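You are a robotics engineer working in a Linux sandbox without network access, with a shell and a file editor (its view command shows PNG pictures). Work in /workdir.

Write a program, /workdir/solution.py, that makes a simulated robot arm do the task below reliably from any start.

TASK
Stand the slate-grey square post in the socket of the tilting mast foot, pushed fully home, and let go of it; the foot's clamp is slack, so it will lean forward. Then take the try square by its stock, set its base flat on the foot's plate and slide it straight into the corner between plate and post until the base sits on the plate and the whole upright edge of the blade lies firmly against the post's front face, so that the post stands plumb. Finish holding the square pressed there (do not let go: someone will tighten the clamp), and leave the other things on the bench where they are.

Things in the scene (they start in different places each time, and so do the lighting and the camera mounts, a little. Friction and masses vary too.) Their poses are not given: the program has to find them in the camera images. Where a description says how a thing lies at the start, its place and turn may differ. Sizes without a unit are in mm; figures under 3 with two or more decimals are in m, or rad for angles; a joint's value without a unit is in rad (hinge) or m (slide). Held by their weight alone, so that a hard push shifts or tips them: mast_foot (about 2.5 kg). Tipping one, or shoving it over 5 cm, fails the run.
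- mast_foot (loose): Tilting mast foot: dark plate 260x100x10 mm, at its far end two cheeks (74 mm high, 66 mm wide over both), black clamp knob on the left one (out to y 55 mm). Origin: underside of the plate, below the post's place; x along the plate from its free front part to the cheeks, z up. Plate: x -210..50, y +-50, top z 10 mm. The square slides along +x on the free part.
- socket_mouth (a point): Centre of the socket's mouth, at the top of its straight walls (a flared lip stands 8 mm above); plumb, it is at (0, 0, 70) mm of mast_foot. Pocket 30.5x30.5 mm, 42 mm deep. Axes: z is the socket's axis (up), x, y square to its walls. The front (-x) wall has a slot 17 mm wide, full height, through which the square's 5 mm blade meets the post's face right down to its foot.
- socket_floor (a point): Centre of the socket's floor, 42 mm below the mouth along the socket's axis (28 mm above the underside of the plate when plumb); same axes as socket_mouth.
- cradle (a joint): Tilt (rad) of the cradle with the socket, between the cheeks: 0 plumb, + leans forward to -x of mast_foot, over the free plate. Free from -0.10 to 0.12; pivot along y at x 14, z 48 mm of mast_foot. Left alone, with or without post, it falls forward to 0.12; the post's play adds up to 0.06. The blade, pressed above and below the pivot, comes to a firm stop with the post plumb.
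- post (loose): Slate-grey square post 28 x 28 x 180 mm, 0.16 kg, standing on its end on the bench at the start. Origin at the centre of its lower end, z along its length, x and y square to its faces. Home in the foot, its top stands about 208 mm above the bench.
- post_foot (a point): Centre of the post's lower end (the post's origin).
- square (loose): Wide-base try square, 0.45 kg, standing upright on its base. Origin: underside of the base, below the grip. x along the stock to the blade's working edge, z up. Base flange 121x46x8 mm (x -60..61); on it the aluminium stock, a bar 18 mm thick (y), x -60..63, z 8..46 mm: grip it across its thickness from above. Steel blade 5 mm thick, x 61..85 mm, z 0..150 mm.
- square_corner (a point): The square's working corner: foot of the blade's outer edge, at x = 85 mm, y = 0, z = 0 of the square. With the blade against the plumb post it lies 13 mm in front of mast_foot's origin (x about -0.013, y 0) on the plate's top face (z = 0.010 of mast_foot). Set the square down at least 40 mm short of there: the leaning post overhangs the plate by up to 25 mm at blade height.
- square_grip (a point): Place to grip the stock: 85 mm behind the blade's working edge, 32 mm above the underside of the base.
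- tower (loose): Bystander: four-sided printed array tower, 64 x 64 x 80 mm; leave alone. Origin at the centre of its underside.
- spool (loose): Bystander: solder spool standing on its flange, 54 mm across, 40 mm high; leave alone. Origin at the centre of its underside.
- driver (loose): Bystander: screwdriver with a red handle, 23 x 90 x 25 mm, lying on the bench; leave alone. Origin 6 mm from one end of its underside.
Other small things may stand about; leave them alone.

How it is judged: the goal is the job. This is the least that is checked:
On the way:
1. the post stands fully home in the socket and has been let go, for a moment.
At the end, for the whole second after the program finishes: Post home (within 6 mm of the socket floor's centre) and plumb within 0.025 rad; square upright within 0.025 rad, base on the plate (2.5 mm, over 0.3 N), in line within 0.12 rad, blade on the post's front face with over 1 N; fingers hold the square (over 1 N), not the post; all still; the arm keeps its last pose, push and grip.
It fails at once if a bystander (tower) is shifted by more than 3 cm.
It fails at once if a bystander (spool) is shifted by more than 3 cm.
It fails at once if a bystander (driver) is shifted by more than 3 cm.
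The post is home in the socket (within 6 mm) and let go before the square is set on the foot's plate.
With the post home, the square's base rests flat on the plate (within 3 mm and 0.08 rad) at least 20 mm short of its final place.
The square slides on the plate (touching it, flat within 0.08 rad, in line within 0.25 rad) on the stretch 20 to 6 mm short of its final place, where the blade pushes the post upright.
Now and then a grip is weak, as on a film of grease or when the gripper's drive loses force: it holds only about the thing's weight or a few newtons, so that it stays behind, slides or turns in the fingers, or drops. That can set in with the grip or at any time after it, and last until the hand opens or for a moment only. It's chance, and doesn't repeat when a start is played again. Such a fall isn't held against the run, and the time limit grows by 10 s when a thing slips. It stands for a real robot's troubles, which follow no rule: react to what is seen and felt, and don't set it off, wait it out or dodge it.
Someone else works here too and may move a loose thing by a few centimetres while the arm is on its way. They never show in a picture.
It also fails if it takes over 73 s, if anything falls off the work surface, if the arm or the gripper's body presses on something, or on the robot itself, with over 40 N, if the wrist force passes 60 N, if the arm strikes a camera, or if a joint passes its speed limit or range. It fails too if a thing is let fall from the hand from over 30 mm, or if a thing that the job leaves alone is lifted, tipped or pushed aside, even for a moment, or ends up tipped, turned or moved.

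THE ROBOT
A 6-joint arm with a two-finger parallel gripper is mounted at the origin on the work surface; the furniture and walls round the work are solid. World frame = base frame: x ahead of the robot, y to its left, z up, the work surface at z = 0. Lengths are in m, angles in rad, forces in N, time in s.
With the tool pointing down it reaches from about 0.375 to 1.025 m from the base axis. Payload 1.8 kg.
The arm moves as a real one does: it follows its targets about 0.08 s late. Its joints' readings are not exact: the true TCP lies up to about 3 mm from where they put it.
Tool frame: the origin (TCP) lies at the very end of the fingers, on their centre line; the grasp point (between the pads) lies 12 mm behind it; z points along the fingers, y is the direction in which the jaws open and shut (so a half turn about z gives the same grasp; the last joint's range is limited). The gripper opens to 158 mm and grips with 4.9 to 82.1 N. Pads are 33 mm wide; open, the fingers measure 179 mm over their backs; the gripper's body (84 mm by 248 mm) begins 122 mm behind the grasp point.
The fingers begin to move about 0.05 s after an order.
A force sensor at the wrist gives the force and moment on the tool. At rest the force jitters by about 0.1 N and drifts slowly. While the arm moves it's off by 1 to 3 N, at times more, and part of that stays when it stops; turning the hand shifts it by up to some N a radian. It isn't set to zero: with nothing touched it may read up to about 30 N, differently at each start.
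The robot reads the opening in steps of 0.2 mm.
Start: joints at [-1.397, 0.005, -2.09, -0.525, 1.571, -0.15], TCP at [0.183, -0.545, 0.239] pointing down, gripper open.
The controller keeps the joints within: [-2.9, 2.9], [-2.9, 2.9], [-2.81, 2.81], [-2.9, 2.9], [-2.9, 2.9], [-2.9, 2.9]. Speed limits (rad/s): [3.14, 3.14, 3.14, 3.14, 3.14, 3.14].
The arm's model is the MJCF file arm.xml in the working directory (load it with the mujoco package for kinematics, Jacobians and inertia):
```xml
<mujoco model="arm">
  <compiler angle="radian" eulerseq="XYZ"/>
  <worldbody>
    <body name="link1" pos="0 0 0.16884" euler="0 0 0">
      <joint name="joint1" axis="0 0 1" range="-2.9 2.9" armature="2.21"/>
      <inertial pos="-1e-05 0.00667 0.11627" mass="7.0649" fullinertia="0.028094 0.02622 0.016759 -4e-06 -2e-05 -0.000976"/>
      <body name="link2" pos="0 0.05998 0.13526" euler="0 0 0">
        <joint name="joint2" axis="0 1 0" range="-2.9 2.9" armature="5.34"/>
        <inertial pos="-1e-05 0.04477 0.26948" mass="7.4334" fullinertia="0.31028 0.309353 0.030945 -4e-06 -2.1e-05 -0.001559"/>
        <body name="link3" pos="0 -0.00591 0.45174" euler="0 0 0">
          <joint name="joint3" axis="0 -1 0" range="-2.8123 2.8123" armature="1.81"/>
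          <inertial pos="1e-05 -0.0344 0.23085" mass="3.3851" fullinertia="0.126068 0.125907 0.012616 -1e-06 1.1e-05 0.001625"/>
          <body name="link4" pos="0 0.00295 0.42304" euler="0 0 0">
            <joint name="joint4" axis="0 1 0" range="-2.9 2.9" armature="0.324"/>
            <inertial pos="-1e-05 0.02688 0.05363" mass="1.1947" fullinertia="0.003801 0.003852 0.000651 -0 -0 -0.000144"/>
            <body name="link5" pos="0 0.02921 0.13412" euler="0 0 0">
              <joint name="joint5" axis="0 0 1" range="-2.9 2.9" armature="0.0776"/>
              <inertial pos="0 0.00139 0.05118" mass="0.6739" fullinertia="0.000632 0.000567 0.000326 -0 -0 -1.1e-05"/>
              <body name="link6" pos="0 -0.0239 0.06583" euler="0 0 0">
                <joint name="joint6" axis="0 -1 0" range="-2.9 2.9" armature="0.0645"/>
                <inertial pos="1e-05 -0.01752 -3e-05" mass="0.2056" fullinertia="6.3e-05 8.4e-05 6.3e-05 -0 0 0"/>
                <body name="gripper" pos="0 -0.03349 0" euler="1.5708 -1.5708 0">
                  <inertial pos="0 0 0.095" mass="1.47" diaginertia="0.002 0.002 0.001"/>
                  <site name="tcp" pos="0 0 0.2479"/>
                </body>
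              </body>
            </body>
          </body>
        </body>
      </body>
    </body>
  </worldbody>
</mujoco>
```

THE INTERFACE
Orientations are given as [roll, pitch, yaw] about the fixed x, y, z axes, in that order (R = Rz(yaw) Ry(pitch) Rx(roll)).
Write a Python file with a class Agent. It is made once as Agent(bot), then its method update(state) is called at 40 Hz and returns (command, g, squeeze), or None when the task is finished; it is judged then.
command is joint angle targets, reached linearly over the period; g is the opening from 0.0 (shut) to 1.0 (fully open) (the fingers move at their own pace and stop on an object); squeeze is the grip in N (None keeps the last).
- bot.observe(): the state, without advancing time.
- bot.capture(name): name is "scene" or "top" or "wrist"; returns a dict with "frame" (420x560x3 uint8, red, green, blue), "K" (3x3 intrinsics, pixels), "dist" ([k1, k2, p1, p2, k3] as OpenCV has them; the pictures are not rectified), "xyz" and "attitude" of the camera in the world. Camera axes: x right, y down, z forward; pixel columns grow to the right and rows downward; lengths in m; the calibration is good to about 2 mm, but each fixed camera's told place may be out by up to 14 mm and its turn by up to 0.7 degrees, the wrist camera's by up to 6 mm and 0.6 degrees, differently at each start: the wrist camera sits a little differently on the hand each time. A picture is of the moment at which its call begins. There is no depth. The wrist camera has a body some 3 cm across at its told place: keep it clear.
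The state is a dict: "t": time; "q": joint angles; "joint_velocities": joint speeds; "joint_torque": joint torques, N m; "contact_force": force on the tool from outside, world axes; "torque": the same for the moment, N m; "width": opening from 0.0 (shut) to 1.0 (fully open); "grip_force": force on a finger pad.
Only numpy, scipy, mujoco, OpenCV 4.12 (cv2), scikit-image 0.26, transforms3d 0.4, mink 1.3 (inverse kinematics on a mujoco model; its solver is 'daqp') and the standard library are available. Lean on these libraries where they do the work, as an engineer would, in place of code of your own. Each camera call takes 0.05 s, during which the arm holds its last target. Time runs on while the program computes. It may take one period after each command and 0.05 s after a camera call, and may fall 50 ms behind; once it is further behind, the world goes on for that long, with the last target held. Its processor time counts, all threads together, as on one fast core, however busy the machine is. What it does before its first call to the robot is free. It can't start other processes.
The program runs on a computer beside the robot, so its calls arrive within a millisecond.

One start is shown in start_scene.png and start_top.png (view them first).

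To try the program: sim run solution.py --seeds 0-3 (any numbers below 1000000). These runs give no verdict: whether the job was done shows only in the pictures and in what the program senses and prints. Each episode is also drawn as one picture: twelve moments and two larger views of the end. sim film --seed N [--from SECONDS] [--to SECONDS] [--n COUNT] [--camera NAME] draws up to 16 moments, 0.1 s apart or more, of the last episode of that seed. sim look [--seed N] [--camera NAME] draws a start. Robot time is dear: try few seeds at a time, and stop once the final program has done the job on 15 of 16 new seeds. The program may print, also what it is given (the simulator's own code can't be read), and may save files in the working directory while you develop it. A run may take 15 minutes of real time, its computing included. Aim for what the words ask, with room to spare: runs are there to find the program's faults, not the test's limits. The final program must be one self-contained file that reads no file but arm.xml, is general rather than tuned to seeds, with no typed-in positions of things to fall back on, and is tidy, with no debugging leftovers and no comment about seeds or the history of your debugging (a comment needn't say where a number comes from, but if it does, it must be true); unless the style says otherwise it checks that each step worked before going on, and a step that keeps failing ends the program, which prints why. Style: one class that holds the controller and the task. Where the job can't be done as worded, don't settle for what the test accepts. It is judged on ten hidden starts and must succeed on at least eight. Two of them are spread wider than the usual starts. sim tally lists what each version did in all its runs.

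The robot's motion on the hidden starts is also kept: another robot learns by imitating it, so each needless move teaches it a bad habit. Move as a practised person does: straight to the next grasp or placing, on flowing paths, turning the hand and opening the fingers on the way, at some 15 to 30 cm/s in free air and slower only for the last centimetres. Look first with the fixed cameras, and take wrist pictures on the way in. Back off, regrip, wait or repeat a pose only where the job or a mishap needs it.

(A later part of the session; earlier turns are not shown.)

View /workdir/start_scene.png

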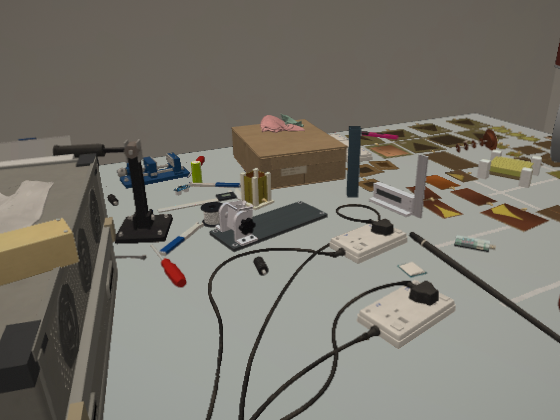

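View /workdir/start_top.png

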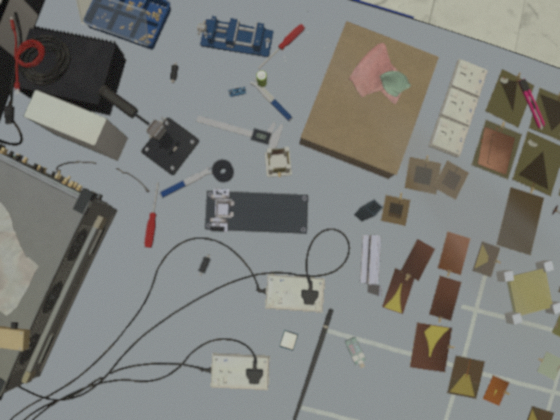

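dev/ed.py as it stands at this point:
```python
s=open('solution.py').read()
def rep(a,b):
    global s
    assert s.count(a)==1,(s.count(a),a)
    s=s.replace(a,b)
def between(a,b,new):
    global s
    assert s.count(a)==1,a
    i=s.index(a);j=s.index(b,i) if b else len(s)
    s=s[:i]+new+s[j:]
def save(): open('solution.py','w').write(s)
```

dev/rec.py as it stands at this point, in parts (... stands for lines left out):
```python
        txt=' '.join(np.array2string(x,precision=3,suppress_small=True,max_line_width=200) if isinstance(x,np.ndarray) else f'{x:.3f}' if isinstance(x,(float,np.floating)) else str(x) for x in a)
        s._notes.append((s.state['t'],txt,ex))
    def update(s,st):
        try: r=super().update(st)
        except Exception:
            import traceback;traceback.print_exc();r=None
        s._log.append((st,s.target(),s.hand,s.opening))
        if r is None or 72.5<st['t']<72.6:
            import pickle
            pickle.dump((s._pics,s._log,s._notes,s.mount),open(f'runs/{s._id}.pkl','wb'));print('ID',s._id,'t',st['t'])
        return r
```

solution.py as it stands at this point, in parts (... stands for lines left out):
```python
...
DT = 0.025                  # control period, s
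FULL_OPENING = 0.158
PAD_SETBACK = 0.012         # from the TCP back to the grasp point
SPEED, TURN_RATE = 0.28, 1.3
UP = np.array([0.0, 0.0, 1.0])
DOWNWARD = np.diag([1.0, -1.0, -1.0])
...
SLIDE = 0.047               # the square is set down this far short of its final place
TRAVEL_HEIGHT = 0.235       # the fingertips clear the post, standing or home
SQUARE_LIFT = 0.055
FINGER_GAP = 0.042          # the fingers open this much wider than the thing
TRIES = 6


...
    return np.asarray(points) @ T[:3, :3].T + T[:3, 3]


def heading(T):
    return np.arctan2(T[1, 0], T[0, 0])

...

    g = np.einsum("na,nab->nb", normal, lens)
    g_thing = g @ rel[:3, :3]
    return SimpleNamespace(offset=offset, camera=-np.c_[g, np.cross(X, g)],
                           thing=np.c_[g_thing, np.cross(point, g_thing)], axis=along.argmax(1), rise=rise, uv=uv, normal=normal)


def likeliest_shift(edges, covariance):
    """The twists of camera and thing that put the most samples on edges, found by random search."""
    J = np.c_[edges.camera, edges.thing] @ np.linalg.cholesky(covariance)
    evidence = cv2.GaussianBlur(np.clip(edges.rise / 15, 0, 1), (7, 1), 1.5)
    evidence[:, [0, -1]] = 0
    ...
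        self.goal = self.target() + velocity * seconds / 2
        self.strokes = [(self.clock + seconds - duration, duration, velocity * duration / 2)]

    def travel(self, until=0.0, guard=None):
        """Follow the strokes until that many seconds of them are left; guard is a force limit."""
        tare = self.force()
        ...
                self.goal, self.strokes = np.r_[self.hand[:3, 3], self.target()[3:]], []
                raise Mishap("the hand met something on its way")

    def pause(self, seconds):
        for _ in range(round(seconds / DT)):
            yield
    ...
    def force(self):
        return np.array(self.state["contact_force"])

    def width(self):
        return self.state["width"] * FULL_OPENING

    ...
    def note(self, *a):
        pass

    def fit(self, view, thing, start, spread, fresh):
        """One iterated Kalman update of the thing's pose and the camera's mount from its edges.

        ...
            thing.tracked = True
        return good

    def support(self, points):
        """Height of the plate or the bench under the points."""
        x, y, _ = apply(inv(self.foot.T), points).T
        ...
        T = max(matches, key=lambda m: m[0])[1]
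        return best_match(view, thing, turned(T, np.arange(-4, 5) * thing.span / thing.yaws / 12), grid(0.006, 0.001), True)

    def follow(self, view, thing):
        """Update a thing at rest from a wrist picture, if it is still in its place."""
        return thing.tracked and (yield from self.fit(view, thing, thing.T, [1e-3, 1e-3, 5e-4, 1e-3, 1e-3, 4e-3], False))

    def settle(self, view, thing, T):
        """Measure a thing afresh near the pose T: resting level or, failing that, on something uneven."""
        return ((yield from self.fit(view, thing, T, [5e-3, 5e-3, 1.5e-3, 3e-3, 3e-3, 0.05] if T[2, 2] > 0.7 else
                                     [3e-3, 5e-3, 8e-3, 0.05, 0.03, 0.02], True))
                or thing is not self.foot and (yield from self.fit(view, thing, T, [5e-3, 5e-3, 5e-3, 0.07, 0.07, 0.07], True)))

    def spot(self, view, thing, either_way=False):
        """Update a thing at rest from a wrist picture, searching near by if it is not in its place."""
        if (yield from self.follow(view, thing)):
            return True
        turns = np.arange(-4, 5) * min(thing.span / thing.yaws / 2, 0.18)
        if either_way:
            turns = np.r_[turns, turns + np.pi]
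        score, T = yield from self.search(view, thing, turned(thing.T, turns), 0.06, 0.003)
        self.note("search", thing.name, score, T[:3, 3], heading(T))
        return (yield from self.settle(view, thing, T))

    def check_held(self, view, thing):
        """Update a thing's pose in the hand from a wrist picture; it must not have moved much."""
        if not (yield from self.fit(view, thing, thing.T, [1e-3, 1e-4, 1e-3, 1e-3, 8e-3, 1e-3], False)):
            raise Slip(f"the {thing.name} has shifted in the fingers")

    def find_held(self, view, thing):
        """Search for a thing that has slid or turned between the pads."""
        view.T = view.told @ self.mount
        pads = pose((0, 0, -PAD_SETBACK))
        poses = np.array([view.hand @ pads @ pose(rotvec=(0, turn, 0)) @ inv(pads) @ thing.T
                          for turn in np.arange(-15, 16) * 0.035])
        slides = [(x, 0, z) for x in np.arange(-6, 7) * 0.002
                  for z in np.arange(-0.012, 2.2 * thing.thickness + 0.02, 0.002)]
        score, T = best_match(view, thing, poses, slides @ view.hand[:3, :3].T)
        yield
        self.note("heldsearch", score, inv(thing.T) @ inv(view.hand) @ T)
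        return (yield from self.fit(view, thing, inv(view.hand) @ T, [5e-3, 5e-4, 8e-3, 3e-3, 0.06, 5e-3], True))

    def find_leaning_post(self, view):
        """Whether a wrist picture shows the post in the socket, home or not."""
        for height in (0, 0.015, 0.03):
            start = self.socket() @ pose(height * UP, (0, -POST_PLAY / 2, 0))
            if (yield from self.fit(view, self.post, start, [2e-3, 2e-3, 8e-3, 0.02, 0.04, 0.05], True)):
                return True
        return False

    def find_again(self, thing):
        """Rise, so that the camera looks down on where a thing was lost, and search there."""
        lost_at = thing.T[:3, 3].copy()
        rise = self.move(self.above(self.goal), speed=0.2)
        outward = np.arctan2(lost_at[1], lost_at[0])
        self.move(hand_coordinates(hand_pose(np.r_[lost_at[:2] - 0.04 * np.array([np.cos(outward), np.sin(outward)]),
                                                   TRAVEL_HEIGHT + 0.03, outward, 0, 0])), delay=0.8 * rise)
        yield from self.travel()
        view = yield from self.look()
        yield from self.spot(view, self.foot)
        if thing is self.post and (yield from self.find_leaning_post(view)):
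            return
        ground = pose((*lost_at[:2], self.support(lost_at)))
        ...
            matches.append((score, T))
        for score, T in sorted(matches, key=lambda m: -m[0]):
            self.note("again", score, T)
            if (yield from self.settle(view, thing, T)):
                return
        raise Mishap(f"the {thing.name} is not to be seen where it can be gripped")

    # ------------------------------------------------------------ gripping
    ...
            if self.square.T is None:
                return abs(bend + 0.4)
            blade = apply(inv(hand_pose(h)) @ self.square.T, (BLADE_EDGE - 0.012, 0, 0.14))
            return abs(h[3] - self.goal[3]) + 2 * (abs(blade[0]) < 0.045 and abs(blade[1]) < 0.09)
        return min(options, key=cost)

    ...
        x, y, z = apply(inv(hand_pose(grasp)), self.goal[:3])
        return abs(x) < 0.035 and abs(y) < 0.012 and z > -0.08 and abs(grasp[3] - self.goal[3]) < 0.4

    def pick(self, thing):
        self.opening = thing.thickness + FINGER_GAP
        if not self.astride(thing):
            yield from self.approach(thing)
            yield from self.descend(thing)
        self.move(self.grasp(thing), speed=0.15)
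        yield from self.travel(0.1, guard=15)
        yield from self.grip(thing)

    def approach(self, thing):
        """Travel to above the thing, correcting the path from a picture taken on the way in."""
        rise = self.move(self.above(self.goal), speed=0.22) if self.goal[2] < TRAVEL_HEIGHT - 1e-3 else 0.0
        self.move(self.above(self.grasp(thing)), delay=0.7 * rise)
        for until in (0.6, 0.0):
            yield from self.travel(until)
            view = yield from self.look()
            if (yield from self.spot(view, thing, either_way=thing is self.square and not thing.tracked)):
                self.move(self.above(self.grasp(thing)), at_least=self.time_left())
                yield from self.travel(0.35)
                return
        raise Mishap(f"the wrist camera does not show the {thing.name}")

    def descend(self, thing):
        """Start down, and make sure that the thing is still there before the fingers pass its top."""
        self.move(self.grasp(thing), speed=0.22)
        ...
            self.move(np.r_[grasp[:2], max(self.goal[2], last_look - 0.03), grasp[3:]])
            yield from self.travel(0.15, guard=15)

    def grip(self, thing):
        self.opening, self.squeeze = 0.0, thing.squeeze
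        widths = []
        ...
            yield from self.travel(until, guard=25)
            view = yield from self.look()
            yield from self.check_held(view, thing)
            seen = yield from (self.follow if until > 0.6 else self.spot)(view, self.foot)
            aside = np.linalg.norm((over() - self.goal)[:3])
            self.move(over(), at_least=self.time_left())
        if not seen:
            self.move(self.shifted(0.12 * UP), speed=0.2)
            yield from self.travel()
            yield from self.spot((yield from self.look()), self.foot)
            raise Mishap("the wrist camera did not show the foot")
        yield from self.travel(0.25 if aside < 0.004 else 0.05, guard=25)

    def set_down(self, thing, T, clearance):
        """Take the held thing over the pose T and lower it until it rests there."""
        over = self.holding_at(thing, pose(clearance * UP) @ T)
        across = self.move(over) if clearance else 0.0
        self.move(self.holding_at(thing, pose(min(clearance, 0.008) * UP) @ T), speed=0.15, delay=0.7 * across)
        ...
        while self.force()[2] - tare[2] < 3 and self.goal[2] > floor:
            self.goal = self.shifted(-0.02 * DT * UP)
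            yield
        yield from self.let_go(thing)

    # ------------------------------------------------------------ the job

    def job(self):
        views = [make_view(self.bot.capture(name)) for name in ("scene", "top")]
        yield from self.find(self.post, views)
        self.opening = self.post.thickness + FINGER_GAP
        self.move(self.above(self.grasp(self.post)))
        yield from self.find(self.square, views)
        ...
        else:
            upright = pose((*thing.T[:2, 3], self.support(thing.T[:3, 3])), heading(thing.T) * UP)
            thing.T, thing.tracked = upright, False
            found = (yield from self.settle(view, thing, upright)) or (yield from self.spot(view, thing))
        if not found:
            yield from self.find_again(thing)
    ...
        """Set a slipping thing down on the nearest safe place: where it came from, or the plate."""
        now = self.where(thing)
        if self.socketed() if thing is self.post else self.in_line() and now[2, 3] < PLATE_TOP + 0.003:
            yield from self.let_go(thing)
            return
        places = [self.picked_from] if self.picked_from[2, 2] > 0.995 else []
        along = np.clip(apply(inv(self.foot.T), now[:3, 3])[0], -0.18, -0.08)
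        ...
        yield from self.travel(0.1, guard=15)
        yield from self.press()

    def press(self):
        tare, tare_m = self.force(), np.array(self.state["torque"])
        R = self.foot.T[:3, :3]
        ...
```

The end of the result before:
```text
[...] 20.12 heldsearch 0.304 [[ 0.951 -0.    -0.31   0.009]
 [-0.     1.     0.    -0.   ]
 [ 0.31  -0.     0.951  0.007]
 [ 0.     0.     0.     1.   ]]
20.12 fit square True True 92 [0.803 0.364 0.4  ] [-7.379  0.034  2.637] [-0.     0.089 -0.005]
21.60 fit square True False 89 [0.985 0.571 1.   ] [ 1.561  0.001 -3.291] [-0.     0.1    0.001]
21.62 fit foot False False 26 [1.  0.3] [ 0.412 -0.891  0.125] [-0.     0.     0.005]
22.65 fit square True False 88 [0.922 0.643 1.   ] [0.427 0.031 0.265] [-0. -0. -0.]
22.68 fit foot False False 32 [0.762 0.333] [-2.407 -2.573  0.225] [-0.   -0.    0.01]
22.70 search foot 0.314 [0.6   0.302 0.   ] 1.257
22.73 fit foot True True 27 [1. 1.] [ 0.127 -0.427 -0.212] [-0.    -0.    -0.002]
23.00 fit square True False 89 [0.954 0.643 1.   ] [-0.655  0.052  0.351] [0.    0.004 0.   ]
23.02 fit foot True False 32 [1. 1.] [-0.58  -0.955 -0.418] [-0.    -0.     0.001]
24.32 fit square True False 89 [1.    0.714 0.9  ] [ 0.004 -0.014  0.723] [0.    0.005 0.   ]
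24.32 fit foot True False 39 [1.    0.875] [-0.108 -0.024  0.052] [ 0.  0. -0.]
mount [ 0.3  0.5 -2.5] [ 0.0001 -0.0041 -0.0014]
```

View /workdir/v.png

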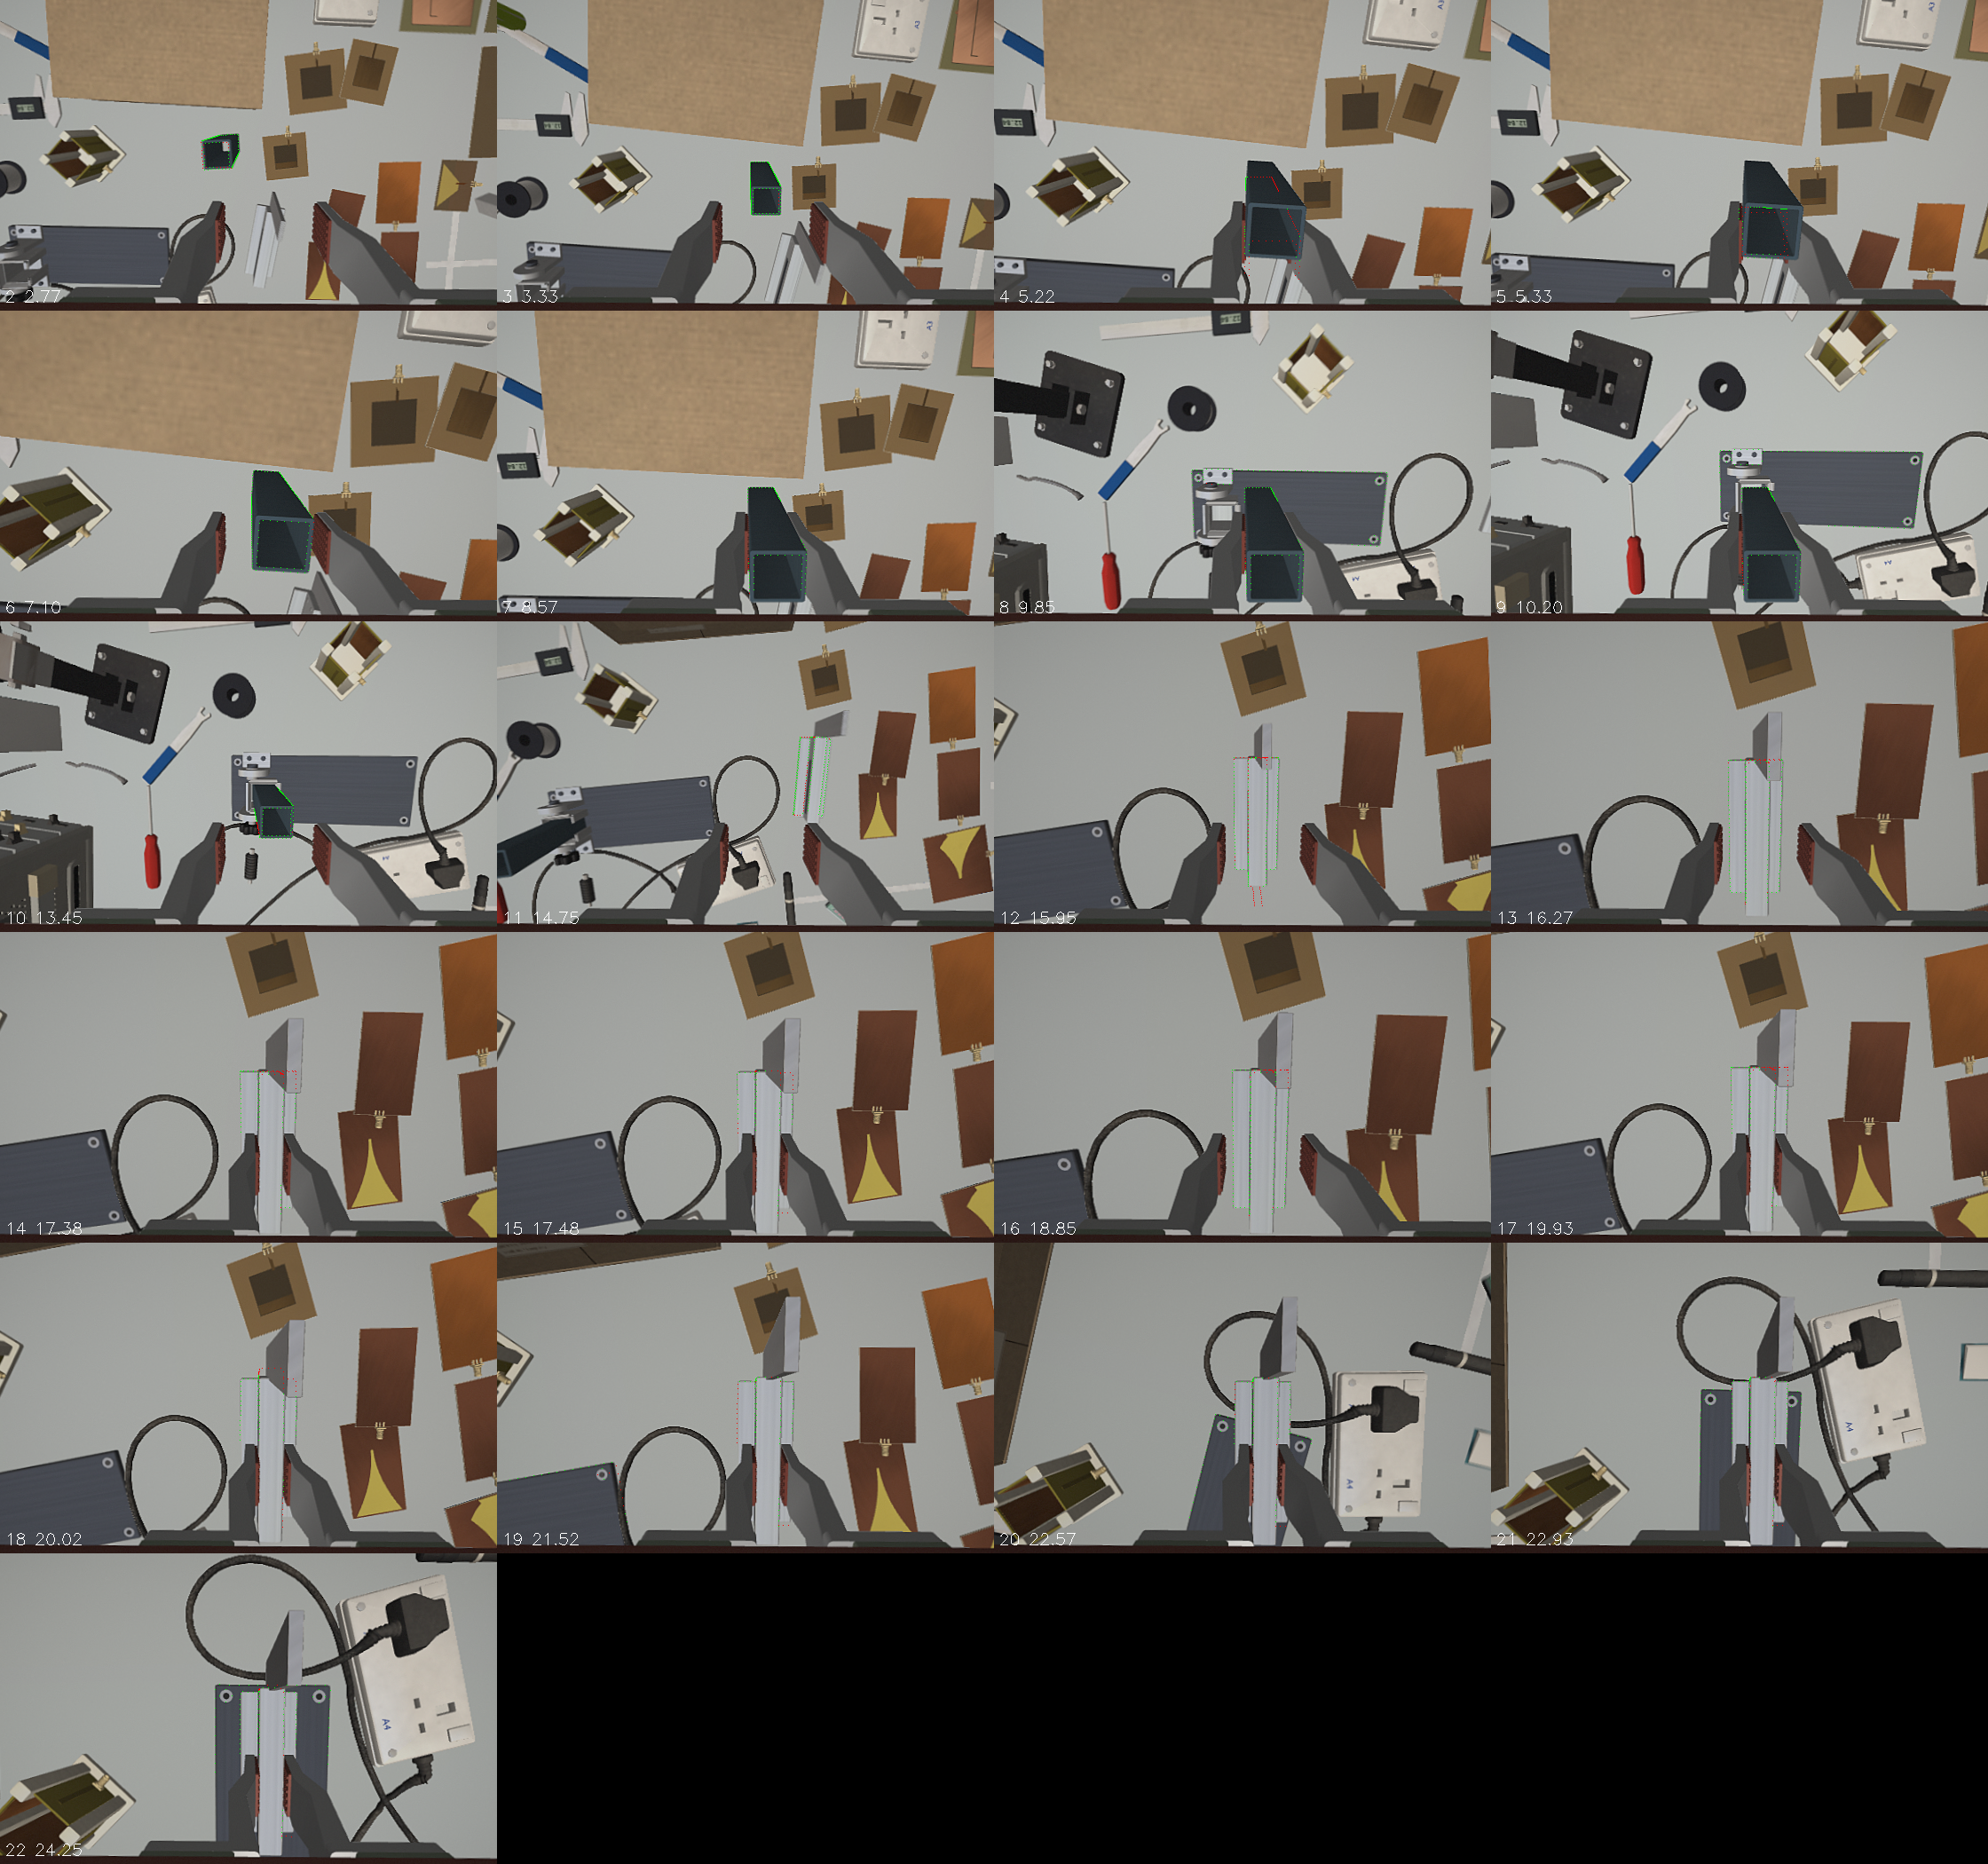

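```bash
cd /workdir; cat > dev/e3.py <<'E'
import sys;sys.path.insert(0,'dev')
from ed import *
import ed
between("    def fit(self","    def support(",'''    def fit(self, view, thing, start, P):
        """An iterated Kalman update, from the covariance P, of the thing's pose and the camera's mount.

        None unless the picture's edges of every direction agree with the outcome.
        """
        blockers = [(view.hand, finger_boxes(view.opening))]
        blockers += [(self.where(t, view.hand), t.boxes) for t in self.things if t is not thing]
        x, both = np.zeros(24), np.r_[:6, thing.slot]
        for reach in (14, 3.5, 2.5, 2.5):
            T = nudged(start, x[thing.slot])
            edges = measure_edges(view, thing, view.told @ nudged(self.mount, x[:6]),
                                  view.hand @ T if thing.held else T, blockers, reach)
            if edges is None:
                return None
            if reach > 10:
                x[both] = likeliest_shift(edges, P[np.ix_(both, both)])
                continue
            shown = np.isfinite(edges.offset)
            J = np.zeros((shown.sum(), 24))
            J[:, both] = edges.jacobian[shown]
            z = edges.offset[shown] + J @ x
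            for _ in range(3):
                weight = 1 / (1 + ((z - J @ x) / (0.25 * reach)) ** 2)
                information = inv(P) + J.T * weight @ J
                x = np.linalg.solve(information, J.T @ (weight * z))
            yield from self.breathe()
        agrees = np.abs(edges.offset) < 1.2
        shares = [agrees[edges.axis == k].mean() for k in range(3) if (edges.axis == k).sum() >= 4]
        good = len(shares) >= 2 and min(shares) > 0.3 and agrees.mean() > 0.55
        self.note("fit", thing.name, good, 2 * agrees.sum() - len(agrees), np.array(shares), 1000 * x[thing.slot][:3], x[thing.slot][3:], view, edges)
        if not good:
            return None
        return SimpleNamespace(start=start, x=x, covariance=inv(information), merit=2 * agrees.sum() - len(agrees))

    def measure(self, view, thing, starts, spread, fresh=True):
        """Fit the thing from each of the start poses and keep the best fit; False if none is good.

        spread is all the doubt about a fresh start, or else what is added to the filter's own.
        """
        P = self.covariance.copy()
        if fresh:
            P[thing.slot] = P[:, thing.slot] = 0
        P[thing.slot, thing.slot] += np.diag(np.square(spread))
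        fits = []
        for start in starts:
            fits.append((yield from self.fit(view, thing, start, P)))
        best = max(filter(None, fits), key=lambda fit: fit.merit, default=None)
        if best is None:
            return False
        thing.T, thing.tracked = best.start, True
        self.covariance, self.mount = best.covariance, nudged(self.mount, best.x[:6])
        for each in self.things:
            each.T = nudged(each.T, best.x[each.slot])
        return True

''')
rep('''def heading(T):''','''def nudged(T, twist):
    return T @ pose(twist[:3], twist[3:])


def heading(T):''')
between("    return SimpleNamespace(offset=offset","\n\ndef likeliest",'''    jacobian = np.c_[-g, -np.cross(X, g), g_thing, np.cross(point, g_thing)]
    return SimpleNamespace(offset=offset, jacobian=jacobian, axis=along.argmax(1), rise=rise, uv=uv, normal=normal)
''')
rep("np.c_[edges.camera, edges.thing] @","edges.jacobian @")
between("    def follow(self","    def find_again(",'''    def follow(self, view, thing):
        """Update a thing at rest from a wrist picture, if it is still in its place."""
        drift = [1e-3, 1e-3, 5e-4, 1e-3, 1e-3, 4e-3]
        return thing.tracked and (yield from self.measure(view, thing, [thing.T], drift, fresh=False))

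    def settle(self, view, thing, starts):
        """Measure a thing afresh: resting level or, failing that, on something uneven."""
        level, uneven = [5e-3, 5e-3, 1.5e-3, 3e-3, 3e-3, 0.05], [5e-3, 5e-3, 5e-3, 0.07, 0.07, 0.07]
        if starts[0][2, 2] > 0.7 and (yield from self.measure(view, thing, starts, level)):
            return True
        return thing is not self.foot and (yield from self.measure(view, thing, starts, uneven))

    def spot(self, view, thing):
        """Search for a thing at rest within a few centimetres of its last place, and measure it."""
        turns = np.arange(-4, 5) * min(thing.span / thing.yaws / 2, 0.18)
        score, T = yield from self.search(view, thing, turned(thing.T, turns), 0.06, 0.003)
        self.note("search", thing.name, score, T[:3, 3], heading(T))
        # But for its blade, the square looks the same from either end.
        return (yield from self.settle(view, thing, turned(T, (0, np.pi) if thing is self.square else (0,))))

    def watch(self, view, thing):
        return (yield from self.follow(view, thing)) or (yield from self.spot(view, thing))

    def check_held(self, view, thing):
        """Update a thing's pose in the hand from a wrist picture; it must not have moved much."""
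        creep = [7e-4, 1e-4, 7e-4, 5e-4, 6e-3, 5e-4] if thing is self.post else [7e-4, 1e-4, 2e-4, 5e-4, 1e-3, 5e-4]
        if not (yield from self.measure(view, thing, [thing.T], creep, fresh=False)):
            raise Slip(f"the {thing.name} has shifted in the fingers")

    def find_held(self, view, thing):
        """Search for a thing that has slid or turned between the pads."""
        view.T = view.told @ self.mount
        pads = pose((0, 0, -PAD_SETBACK))
        slides = [(x, 0, z) for x in np.arange(-0.024, 0.025, 0.002)
                  for z in np.arange(-0.012, thing.top - thing.grip_height + 0.012, 0.003)]
        starts = [thing.T]
        for turns in np.split(np.arange(-12, 13) * 0.04, 5):
            poses = np.array([view.hand @ pads @ pose(rotvec=(0, turn, 0)) @ inv(pads) @ thing.T for turn in turns])
            starts.append(inv(view.hand) @ best_match(view, thing, poses, slides @ view.hand[:3, :3].T)[1])
            yield from self.breathe()
        was = thing.T
        yield from self.measure(view, thing, starts, [5e-3, 3e-4, 6e-3, 2e-3, 0.05, 2e-3])
        self.note("heldsearch", (inv(was) @ thing.T)[:3, 2:].ravel())

    def find_leaning_post(self, view):
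        """Whether a wrist picture shows the post in the socket, home or not."""
        for height in (0, 0.015, 0.03):
            start = self.socket() @ pose(height * UP, (0, -POST_PLAY / 2, 0))
            if (yield from self.measure(view, self.post, [start], [2e-3, 2e-3, 8e-3, 0.02, 0.04, 0.05])):
                return True
        return False

''')
rep("        yield from self.spot(view, self.foot)\n        if thing is self.post and","        yield from self.watch(view, self.foot)\n        if thing is self.post and")
rep("self.settle(view, thing, T)):\n                return\n        raise","self.settle(view, thing, [T])):\n                return\n        raise")
rep("self.settle(view, thing, upright))","self.settle(view, thing, [upright]))")
rep("(self.follow if until > 0.6 else self.spot)","(self.follow if until > 0.6 else self.watch)")
rep("yield from self.spot((yield from self.look()), self.foot)","yield from self.watch((yield from self.look()), self.foot)")
rep("self.spot(view, thing, either_way=thing is self.square and not thing.tracked)","self.watch(view, thing)")
between("    def pick(self","    def approach(",'''    def pick(self, thing):
        if not self.astride(thing):
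            self.opening = thing.thickness + WIDE_GAP
            yield from self.approach(thing)
            yield from self.descend(thing, apply(thing.T, thing.top * UP)[2] + 0.045)
            yield from self.descend(thing, self.grasp(thing)[2] + 0.035)
        self.opening = thing.thickness + FINGER_GAP
        self.move(self.grasp(thing), speed=0.15)
        yield from self.travel(0.1, guard=15)
        yield from self.grip(thing)

''')
between("    def descend(self","    def grip(self",'''    def descend(self, thing, height):
        """Head down for the grasp and, passing that height, make sure that the thing is still there."""
        self.move(self.grasp(thing), speed=0.2)
        yield from self.travel(guard=15, height=height)
        view = yield from self.look()
        if not (yield from self.follow(view, thing)) or np.linalg.norm((self.grasp(thing) - self.goal)[:2]) > 0.01:
            self.brake()
            if not (yield from self.spot(view, thing)):
                raise Mishap(f"the {thing.name} is no longer in its place")
            grasp = self.grasp(thing)
            self.move(np.r_[grasp[:2], self.goal[2], grasp[3:]])
            yield from self.travel(0.15, guard=15)

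''')
rep("FINGER_GAP = 0.042          # the fingers open this much wider than the thing\n","FINGER_GAP, WIDE_GAP = 0.040, 0.070     # the fingers open this much wider than the thing; more while it may move\n")
rep("self.opening = self.post.thickness + FINGER_GAP","self.opening = self.post.thickness + WIDE_GAP")
rep("abs(blade[1]) < 0.09)","abs(blade[1]) < 0.10)")
between("    def travel(self","    def pause(",'''    def travel(self, until=0.0, guard=np.inf, height=-np.inf):
        """Follow the strokes until that many seconds of them are left or the hand is below that height.

        If the force changes by more than guard, the hand draws back and the step fails.
        """
        tare = self.force()
        while self.time_left() > until and self.hand[2, 3] > height:
            yield
            if np.linalg.norm(self.force() - tare) > guard:
                self.goal, self.strokes = np.r_[self.hand[:3, 3], self.target()[3:]], []
                self.move(self.shifted(0.008 * UP))
                yield from self.travel()
                held = any(thing.held for thing in self.things)
                raise (Slip if held else Mishap)("the hand met something on its way")

''')
between("        over = self.holding_at(thing, pose(clearance","        yield from self.let_go(thing)\n\n    # ---",'''        rest = self.holding_at(thing, T)
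        self.move(np.r_[rest[:2], rest[2] + clearance if clearance else self.goal[2], rest[3:]])
        yield from self.travel(0.15)
        tare, speed = self.force(), 0.0
        while self.force()[2] - tare[2] < 4 and self.goal[2] > rest[2] - 0.004:
            speed = min(speed + 0.01, np.interp(self.goal[2] - rest[2], [0.005, 0.04], [0.02, 0.12]))
            self.goal = self.shifted(-speed * DT * UP)
            yield
''')
between("    def press(self",None,'''    def press(self, down_force=6.0, push_force=6.0):
        """Set the square down and slide it, kept flat on the plate, until the blade meets a firm stop."""
        R = self.foot.T[:3, :3]
        tare = self.wrench()
        landed, speed, drag, pressed_at = 0, 0.0, 0.0, []
        for tick in range(round(8 / DT)):
            if tick < 8:
                tare += 0.3 * (self.wrench() - tare)
            base = self.where(self.square)
            force, moment = np.split(self.wrench() - tare, 2)
            moment = moment - np.cross(base[:3, 3] - apply(self.hand, -SENSOR_SETBACK * UP), force)
            force, moment = force @ R, moment @ R
            corner = apply(inv(self.foot.T) @ base, (BLADE_EDGE, 0, 0))
            short, push = PLUMB_FACE - corner[0], -force[0] - drag
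            if short < -0.008 or abs(corner[2] - PLATE_TOP) > 0.006 and landed or corner[2] < PLATE_TOP - 0.006:
                raise Slip("the square slides in the fingers")
            landed += force[2] > down_force / 2
            sink, turn = 0.012, np.zeros(3)
            if landed:
                sink = np.clip(0.001 * deadband(down_force - force[2], 1.0 if short > 0.003 else 3.0), -0.01, 0.01)
            if landed and short > 0.003:
                # Tip towards the side that does not bear, while the load is near an edge of the base.
                turn[:2] = np.array([0.12, 0.06]) * deadband(moment[:2], np.array([0.012, 0.03]) * max(force[2], down_force))
            if landed > 3:
                if short > 0.028:
                    drag += 0.3 * push
                limit = np.interp(short, [0.004, 0.016], [0.009, 0.045])
                speed = min(speed + 0.005, limit * np.clip(1 - push / push_force, -0.5, 1))
            self.goal = self.goal + DT * np.r_[R @ (speed, 0, -sink), 0, (R @ turn)[:2]]
            self.note("prs", 1000 * short, 1000 * corner[1:], force, 1000 * np.array([-moment[1], moment[0]]) / max(force[2], 1), drag, 1000 * (self.goal[:3] - self.hand[:3, 3]) @ R, self.goal[4:] @ R[:2, :2])
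            pressed_at = pressed_at + [short] if push > 0.7 * push_force and force[2] > 2.5 and short < 0.005 else []
            if len(pressed_at) >= 14 and np.ptp(pressed_at[-14:]) < 2e-4:
                view = yield from self.look()
                yield from self.check_held(view, self.square)
                return
            yield
        raise Slip("the square does not come to a firm stop")
''')
rep('''    def width(self):''','''    def wrench(self):
        return np.r_[self.state["contact_force"], self.state["torque"]]

    def width(self):''')
rep("SPEED, TURN_RATE =","SENSOR_SETBACK = 0.248      # and to the force sensor\nSPEED, TURN_RATE =")
save()
E
python dev/e3.py
python - <<'E'
s=open('dev/rec.py').read()
s=s.replace("""        try: r=super().update(st)
""","""        if getattr(s,'_hold',0):
            s._hold+=1;s.state=st;s.hand=s.tool_pose(st['q']);r=s._last
            if s._hold%15==2: s.note('hold',(s.force()-s._f0)@s.foot.T[:3,:3],1000*(s.hand[:3,3]-s._p0)@s.foot.T[:3,:3],st['grip_force'])
            if s._hold>48:
                r=None
                for n in('scene','wrist'): s.bot.capture(n)
                s._dump(st)
            return r
        try: r=super().update(st)
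""").replace("""        if r is None or 72.5<st['t']<72.6:
            import pickle
""","""        if r is None and HOLD:
            s._hold=1;s._f0=s.force();s._p0=s.hand[:3,3].copy();return s._last
        s._last=r
        if r is None or 72.5<st['t']<72.6: s._dump(st)
        return r
    def _dump(s,st):
            import pickle
""").replace("print('ID',s._id,'t',st['t'])\n        return r","print('ID',s._id,'t',st['t'])")+"HOLD=True\n"
open('dev/rec.py','w').write(s)
E
dev/go.sh 1-4; for s in 1 2 3 4; do echo == $s; python dev/show.py $s 8 | grep -v -e ins -e find -e 'True' | cut -c1-170; done
```

```text
seed 1: ran (21.92 s)
  peaks : {'wrist_N': 10.36, 'joint_speed': 0.55}
    ID 1799214689103415495 t 20.525
seed 2: ran (31.72 s)
  peaks : {'wrist_N': 10.48, 'joint_speed': 0.32}; upsets: ['post was moved 19 mm at 3.5 s']
    19.9 s: the square has shifted in the fingers
    24.6 s: the square has shifted in the fingers
    ID 1799214689090453416 t 30.325
seed 3: ran (21.77 s)
  peaks : {'wrist_N': 10.24, 'joint_speed': 0.31}; upsets: ['post was moved 25 mm at 2.6 s']
    ID 1799214689130296410 t 20.375
seed 4: ran (22.22 s)
  peaks : {'wrist_N': 10.79, 'joint_speed': 0.51}
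    ID 1799214689686282723 t 20.825
4 run
seed 1 drawn, picture: /workdir/pics/film_17_1.png
== 1
2.90 search post 0.915 [ 0.669 -0.03   0.   ] 1.244
4.62 grip 0.028 39.623
6.62 search foot 0.605 [0.625 0.33  0.   ] 1.374
10.22 home [ 0.282  1.402 -0.941]
11.70 search square 0.538 [ 0.521 -0.069  0.   ] 2.560
13.78 grip 0.018 59.991
16.50 prs 46.370 [-0.765 14.423] [-0.073  0.072  0.12 ] [14.777 -2.158] 0.000 [-0.608  0.715 -1.725] [0.001 0.   ]
16.70 prs 46.727 [-0.223 11.677] [0.03  0.513 0.071] [-16.875 -93.884] 0.000 [-0.266  0.187 -1.445] [0.001 0.   ]
16.90 prs 46.675 [-1.377 10.433] [0.068 0.416 4.258] [-63.258  23.916] 0.000 [-0.318  1.262 -1.303] [0.001 0.   ]
17.10 prs 46.456 [-1.33 10.07] [-1.917  0.568  8.232] [-18.301  17.261] 1.014 [ 3.784  1.374 -1.162] [0.002 0.002]
17.30 prs 39.688 [-1.059 10.112] [-2.15   0.245  8.348] [-8.062 18.081] 1.906 [ 5.304  1.012 -0.746] [0.003 0.002]
17.50 prs 30.538 [-1.012 10.053] [-1.698 -0.173  8.381] [-7.91  -7.027] 1.836 [ 4.992  0.977 -0.44 ] [0.004 0.002]
17.70 prs 21.134 [-0.625 10.109] [-1.561 -0.276  8.327] [-24.686 -17.188] 1.760 [ 4.475  0.615 -0.149] [0.002 0.002]
17.90 prs 12.222 [-0.111 10.112] [-2.185 -0.164  8.789] [-16.244 -14.158] 1.760 [3.773 0.098 0.237] [0.    0.002]
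18.10 prs 5.853 [ 0.334 10.194] [-1.877 -0.355  7.944] [-22.599  -7.153] 1.760 [ 1.65  -0.339  0.463] [-0.001  0.002]
18.30 prs 3.198 [ 0.538 10.218] [-1.866 -0.169  6.949] [-24.414 -14.037] 1.760 [ 0.944 -0.556  0.544] [-0.001  0.002]
18.50 prs 1.462 [ 0.573 10.243] [-1.909  0.332  6.413] [-20.45  -27.075] 1.760 [ 0.949 -0.601  0.535] [-0.001  0.002]
18.70 prs 0.563 [ 0.294 10.134] [-3.502  0.411  6.365] [ -3.47  -14.162] 1.760 [ 1.364 -0.358  0.54 ] [-0.001  0.002]
18.90 prs -0.031 [ 0.204 10.022] [-6.173  2.096  8.136] [28.716 -5.627] 1.760 [ 1.67  -0.271  0.542] [-0.001  0.002]
19.10 prs -0.020 [0.167 9.95 ] [-7.163  2.793  8.913] [33.126 -7.591] 1.760 [ 1.894 -0.231  0.548] [-0.001  0.002]
19.35 hold [0.185 0.032 0.05 ] [-0.001  0.    -0.002] 59.988
19.73 hold [0.133 0.116 0.02 ] [-0.001  0.002 -0.001] 59.988
20.10 hold [ 0.019 -0.061 -0.147] [ 0.003 -0.002  0.001] 59.988
20.48 hold [0.224 0.049 0.024] [-0.001 -0.001 -0.   ] 59.989
mount [ 4.4 -1.8 -1.1] [ 0.0036 -0.0028  0.001 ]
== 2
2.92 search post 0.676 [ 0.679 -0.059  0.   ] 1.227
4.03 fit post False -116 [0.033 0.033 0.206] [1.084 0.998 0.013] [ 0.    -0.001  0.001]
4.05 search post 0.934 [ 0.696 -0.067 -0.001] 1.328
4.70 grip 0.028 39.917
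6.78 search foot 0.622 [0.594 0.297 0.   ] 1.257
10.38 home [-0.687  0.595 -1.984]
11.70 search square 0.663 [ 0.51  -0.063  0.   ] -0.465
13.78 grip 0.018 59.913
15.68 fit foot False 50 [1.] [-1.211 -4.316 -0.464] [-0.     0.001  0.001]
15.70 search foot 0.521 [0.598 0.294 0.   ] 1.261
15.72 fit foot False 48 [1.] [-1.62   0.074 -0.675] [-0.    -0.     0.003]
17.07 prs 46.756 [-0.787 14.2  ] [ 0.076 -0.131  0.138] [-29.794  28.57 ] 0.000 [-0.234  0.75  -1.56 ] [-0.  0.]
17.27 prs 46.969 [-0.38  11.662] [-0.001  0.193 -0.079] [-34.865 -53.47 ] 0.000 [-0.027  0.352 -1.445] [-0.  0.]
17.48 prs 46.806 [-0.67   9.578] [-0.233  0.196  0.92 ] [21.457 60.611] 0.000 [-0.18   0.623 -1.221] [-0.  0.]
17.68 prs 46.501 [-1.345  9.601] [-1.076  1.69   8.442] [-19.356  23.35 ] 0.733 [ 2.153  1.275 -1.142] [0.002 0.   ]
17.88 prs 44.337 [-3.25  9.53] [-2.135  0.27   8.132] [ 0.903 12.948] 1.909 [ 8.016  2.838 -0.598] [0.004 0.   ]
18.07 prs 34.295 [-2.37   9.481] [-1.536 -0.08   8.617] [-8.927  8.154] 1.907 [ 6.698  2.066 -0.295] [0.004 0.   ]
18.27 prs 23.445 [-0.809  9.488] [-1.048 -0.175  8.112] [-19.884 -11.898] 1.631 [ 4.794  0.789 -0.107] [0.004 0.   ]
18.48 prs 13.907 [-0.044  9.47 ] [-1.706 -0.001  7.634] [ -4.148 -22.446] 1.631 [3.931 0.128 0.065] [0.002 0.   ]
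18.68 prs 6.509 [0.35  9.538] [-2.353 -0.147  8.611] [2.327 4.714] 1.631 [ 1.426 -0.259  0.225] [0.001 0.   ]
18.88 prs 3.685 [0.553 9.533] [-1.743  0.15   6.936] [ -6.796 -19.832] 1.631 [ 0.774 -0.487  0.353] [0.001 0.   ]
19.07 prs 1.858 [0.558 9.565] [-1.882  0.459  6.172] [ -7.681 -22.813] 1.631 [ 0.724 -0.512  0.344] [0. 0.]
19.27 prs 0.958 [0.309 9.453] [-4.066  0.875  7.521] [25.08  -6.479] 1.631 [ 1.076 -0.291  0.347] [0. 0.]
19.48 prs 0.182 [0.197 9.371] [-5.89   2.15   9.637] [25.011  3.869] 1.631 [ 1.298 -0.194  0.37 ] [0. 0.]
19.68 prs 0.203 [0.175 9.277] [-7.271  2.749 10.257] [44.138 -0.588] 1.631 [ 1.511 -0.166  0.611] [0. 0.]
19.90 fit square False 34 [0.95] [0.07  0.038 0.137] [0. 0. 0.]
20.80 grip 0.018 59.996
21.73 prs 45.619 [-3.23  21.384] [ 1.204 -0.443 -0.078] [-140.618   51.338] 0.000 [-1.306  3.031 -6.961] [-0.001  0.   ]
21.93 prs 47.072 [ 0.122 13.454] [ 0.933  0.741 -0.098] [-126.861 -103.325] 0.000 [ 0.078 -0.139 -1.729] [-0.001  0.   ]
22.12 prs 46.951 [-0.271 10.799] [0.702 1.548 3.394] [-76.818 -14.533] 0.000 [-0.04   0.244 -1.203] [-0.001  0.   ]
22.32 prs 46.654 [-1.742 10.906] [-0.023  1.659  8.603] [-37.11   15.488] -0.202 [ 1.551  1.635 -1.284] [-0.001  0.002]
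22.52 prs 44.452 [-2.802 10.869] [-0.84  -0.062  7.579] [-28.345  20.767] 1.308 [ 6.663  2.455 -0.692] [0.001 0.002]
22.73 prs 35.725 [-2.028 10.668] [-1.251  0.395  9.041] [-1.725  4.59 ] 1.298 [ 6.419  1.765 -0.313] [0.002 0.002]
22.93 prs 25.164 [-0.613 10.65 ] [-1.242  0.188  8.241] [7.527 0.855] 1.107 [ 4.672  0.583 -0.018] [0.002 0.002]
23.12 prs 15.756 [ 0.122 10.658] [-1.35   0.626  8.524] [ 14.509 -20.964] 1.107 [ 4.023 -0.059  0.17 ] [0.001 0.002]
23.32 prs 7.963 [ 0.433 10.66 ] [-0.941  0.343  7.172] [ -1.463 -16.285] 1.107 [ 2.131 -0.347  0.318] [0.    0.002]
23.52 prs 4.072 [ 0.523 10.674] [-1.381  0.514  7.056] [ 14.047 -21.043] 1.107 [ 0.907 -0.459  0.359] [-0.001  0.002]
23.73 prs 2.167 [ 0.527 10.712] [-1.267  0.505  6.106] [ 7.665 -9.887] 1.107 [ 0.788 -0.49   0.351] [-0.001  0.002]
23.93 prs 0.375 [ 0.532 10.718] [-1.157  0.507  5.695] [  8.843 -18.259] 1.107 [ 0.766 -0.497  0.344] [-0.001  0.002]
24.12 prs -0.005 [ 0.338 10.512] [-5.449  2.691 10.477] [23.825 12.61 ] 1.107 [ 1.421 -0.297  0.419] [-0.001  0.002]
24.32 prs 0.016 [ 0.299 10.445] [-6.379  3.229 10.789] [35.441  0.641] 1.107 [ 1.69  -0.268  0.757] [-0.001  0.002]
24.55 fit square False 25 [1.] [0.261 0.046 0.078] [0.001 0.    0.001]
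25.45 grip 0.018 60.000
26.38 prs 47.330 [-4.657 21.413] [ 0.83  -0.573  0.019] [-81.436 109.592] 0.000 [ 0.391  4.213 -7.057] [-0.002 -0.002]
26.57 prs 48.592 [-1.234 13.409] [ 0.315  0.069 -0.101] [31.286 25.8  ] 0.000 [ 1.594  0.966 -1.696] [-0.002 -0.002]
26.77 prs 48.052 [-2.185 11.581] [-0.461 -0.244  2.716] [-6.757 33.344] 0.000 [ 1.05   1.93  -1.745] [-0.002 -0.002]
26.98 prs 47.282 [-2.445 11.444] [-2.165 -0.05   7.888] [-2.048  9.244] 1.439 [ 2.891  2.305 -1.455] [-0.001 -0.001]
27.18 prs 40.982 [-1.066 11.498] [-1.659 -0.315 10.264] [-31.75   24.058] 1.891 [ 4.938  1.151 -0.77 ] [ 0.001 -0.001]
27.38 prs 31.907 [-0.173 11.376] [-1.712  0.465  9.15 ] [-30.21   -2.814] 1.730 [ 4.806  0.314 -0.19 ] [ 0.003 -0.001]
27.57 prs 22.500 [ 0.107 11.366] [-1.946 -0.357  8.049] [-13.643  -9.338] 1.762 [4.332 0.016 0.131] [ 0.003 -0.001]
27.77 prs 13.511 [ 0.316 11.385] [-1.459 -0.006  8.08 ] [-28.438 -15.999] 1.762 [ 3.933 -0.211  0.332] [ 0.001 -0.001]
27.98 prs 6.508 [ 0.624 11.397] [-1.426 -0.241  7.456] [-43.605  -8.538] 1.762 [ 1.662 -0.525  0.42 ] [-0.001 -0.   ]
28.18 prs 3.074 [ 0.872 11.433] [-1.33  -0.334  6.369] [-46.152  -5.135] 1.762 [ 0.378 -0.789  0.408] [-0.001  0.001]
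28.38 prs 1.504 [ 0.781 11.338] [-1.157 -0.117  5.912] [-27.451  -4.409] 1.762 [ 0.586 -0.718  0.416] [-0.001  0.001]
28.57 prs 0.291 [ 0.652 11.216] [-3.36   1.289  7.367] [21.31  -2.897] 1.762 [ 1.052 -0.595  0.42 ] [-0.001  0.001]
28.77 prs 0.241 [ 0.208 11.035] [-6.52   2.493  9.493] [50.592 10.585] 1.762 [ 1.673 -0.178  0.458] [-0.001  0.001]
28.98 prs 0.257 [ 0.172 10.986] [-7.226  2.355  9.837] [56.679 15.712] 1.762 [ 1.922 -0.147  0.614] [-0.001  0.001]
29.15 hold [ 0.181 -0.005  0.102] [-0.     0.005 -0.003] 60.002
29.52 hold [-0.06   0.161 -0.029] [0.    0.002 0.   ] 60.003
29.90 hold [ 0.086 -0.032 -0.024] [-0.002  0.002 -0.003] 60.002
30.27 hold [-0.153  0.102  0.093] [ 0.     0.002 -0.001] 60.002
mount [-0.3 -2.7 -3.2] [ 0.0021 -0.003  -0.0044]
== 3
3.17 search post 0.610 [0.647 0.107 0.   ] 0.933
4.90 grip 0.028 39.913
6.28 search foot 0.552 [0.608 0.305 0.   ] 1.309
9.93 home [-0.537  1.119 -2.669]
11.35 search square 0.662 [ 0.482 -0.054  0.   ] -0.175
11.40 fit square False 134 [0.929 0.575 0.261] [-0.35  -0.069 -0.283] [ 0.001 -0.     0.007]
13.43 grip 0.018 59.980
16.27 prs 46.600 [-0.701 14.7  ] [ 0.136 -0.056  0.323] [-8.562 -8.39 ] 0.000 [-0.39   0.687 -1.456] [-0.001  0.   ]
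16.48 prs 46.762 [-0.318 12.344] [-0.061  0.283  0.043] [  3.24 -29.76] 0.000 [-0.23   0.312 -1.513] [-0.001  0.   ]
16.68 prs 46.629 [-0.861 10.453] [-0.425  0.495  1.936] [-16.836  -7.996] 0.000 [-0.359  0.829 -2.004] [-0.001  0.   ]
16.88 prs 46.279 [-1.984 10.484] [-0.804  1.763  9.393] [-27.206  26.035] 0.606 [ 1.181  1.893 -1.584] [0.002 0.   ]
17.07 prs 42.896 [-1.542 10.334] [-1.629 -0.283  9.496] [-12.354  22.277] 2.043 [ 5.018  1.664 -1.047] [0.004 0.   ]
17.27 prs 34.616 [-0.945 10.165] [-2.584 -0.484  8.58 ] [24.503 31.557] 2.242 [ 5.384  1.08  -0.558] [0.007 0.   ]
17.48 prs 25.089 [-0.68  10.234] [-1.984 -0.255  8.3  ] [  6.463 -15.475] 2.120 [ 4.815  0.82  -0.3  ] [0.007 0.   ]
17.68 prs 15.745 [-0.239 10.274] [-2.419 -0.403  9.096] [ 12.743 -11.056] 2.120 [4.297 0.366 0.046] [0.005 0.   ]
17.88 prs 7.823 [ 0.305 10.321] [-1.671  0.053  7.89 ] [-13.565 -27.863] 2.120 [ 2.367 -0.155  0.356] [0.003 0.   ]
18.07 prs 3.900 [ 0.697 10.335] [-2.006 -0.122  7.586] [-11.543 -23.04 ] 2.120 [ 1.053 -0.582  0.558] [0.001 0.   ]
18.27 prs 2.016 [ 0.911 10.36 ] [-2.131 -0.287  7.488] [-8.32  -9.328] 2.120 [ 0.948 -0.826  0.585] [0. 0.]
18.48 prs 0.627 [ 0.795 10.303] [-3.956  0.962  7.789] [6.164 0.763] 2.120 [ 1.19  -0.721  0.589] [0. 0.]
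18.68 prs -0.555 [ 0.512 10.263] [-5.108  1.99   8.445] [4.145 6.788] 2.120 [ 1.268 -0.467  0.586] [0. 0.]
18.88 prs -0.537 [ 0.45  10.142] [-7.391  2.838  9.68 ] [27.543  8.287] 2.120 [ 1.643 -0.394  0.642] [0. 0.]
19.07 prs -0.528 [ 0.445 10.115] [-7.598  3.047  9.645] [28.3    4.739] 2.120 [ 1.794 -0.393  0.798] [0. 0.]
19.20 hold [-0.106 -0.04  -0.198] [-0.002  0.002 -0.004] 59.978
19.57 hold [-0.138  0.129 -0.126] [-0.004 -0.003 -0.001] 59.978
19.95 hold [-0.106  0.04   0.01 ] [-0.001 -0.001 -0.004] 59.978
20.32 hold [-0.074 -0.098  0.183] [-0.003 -0.001 -0.004] 59.978
mount [-0.2 -0.1  0.7] [ 0.0026  0.0028 -0.0001]
== 4
3.00 search post 0.791 [ 0.672 -0.01   0.   ] -2.471
4.72 grip 0.028 39.958
6.65 search foot 0.590 [0.61 0.33 0.  ] 1.505
10.20 home [-0.637  0.974 -2.463]
11.68 search square 0.554 [ 0.564 -0.065  0.   ] -2.749
13.72 grip 0.018 59.927
16.88 prs 47.221 [ 0.36  14.882] [-0.047 -0.092  0.068] [11.432 11.38 ] 0.000 [ 0.202 -0.318 -0.562] [ 0.001 -0.002]
17.07 prs 46.722 [-0.82  13.838] [0.388 1.011 2.299] [-89.19  -38.717] 0.000 [-0.271  0.8   -1.807] [ 0.001 -0.002]
17.27 prs 46.693 [-2.006 13.709] [-0.532  1.197  6.688] [-37.231  15.938] 0.203 [ 0.941  1.909 -1.824] [ 0.001 -0.001]
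17.48 prs 43.949 [-1.719 13.091] [-2.835 -0.28  10.71 ] [-39.283  29.846] 2.284 [ 4.951  1.524 -1.21 ] [0.004 0.001]
17.68 prs 34.698 [-0.732 13.031] [-1.694 -0.829  9.304] [-53.08   12.741] 1.945 [ 4.412  0.675 -0.62 ] [0.005 0.004]
17.88 prs 25.292 [-0.284 12.97 ] [-1.56   0.317  8.876] [-38.511 -33.656] 1.797 [ 3.695  0.329 -0.219] [0.004 0.005]
18.07 prs 16.363 [ 0.132 12.901] [-1.586 -0.183  8.946] [-22.154 -16.465] 1.797 [ 3.609 -0.075  0.173] [0.003 0.006]
18.27 prs 8.505 [ 0.554 12.871] [-1.596  0.065  7.603] [-19.364 -23.865] 1.797 [ 1.998 -0.459  0.417] [0.002 0.006]
18.48 prs 4.615 [ 0.64  12.826] [-1.342 -0.011  7.518] [-21.022 -23.437] 1.797 [ 1.035 -0.583  0.532] [0.    0.006]
18.68 prs 2.861 [ 0.865 12.745] [-2.062 -0.078  7.915] [  5.725 -30.347] 1.797 [ 1.025 -0.848  0.627] [-0.001  0.006]
18.88 prs 1.707 [ 0.968 12.625] [-3.569  1.413  9.76 ] [ 25.084 -21.557] 1.797 [ 1.422 -0.962  0.694] [-0.001  0.006]
19.07 prs 0.498 [ 0.709 12.614] [-3.337  0.462  7.884] [ 25.787 -22.158] 1.797 [ 1.459 -0.735  0.71 ] [-0.001  0.006]
19.27 prs 0.454 [ 0.599 12.439] [-6.51   2.207  9.569] [ 52.752 -14.763] 1.797 [ 2.035 -0.614  0.797] [-0.001  0.006]
19.48 prs 0.462 [ 0.58  12.403] [-7.276  2.337  9.602] [59.582 -7.457] 1.797 [ 2.265 -0.607  0.921] [-0.001  0.006]
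19.65 hold [ 0.15   0.174 -0.145] [-0.003  0.001 -0.002] 59.938
20.02 hold [ 0.171  0.178 -0.017] [-0.003  0.004 -0.004] 59.936
20.40 hold [ 0.088  0.193 -0.099] [-0.     0.003 -0.003] 59.936
20.77 hold [ 0.06   0.069 -0.028] [-0.005  0.002 -0.003] 59.937
mount [ 0.3  1.9 -4.3] [ 0.0014 -0.0003  0.0024]
```

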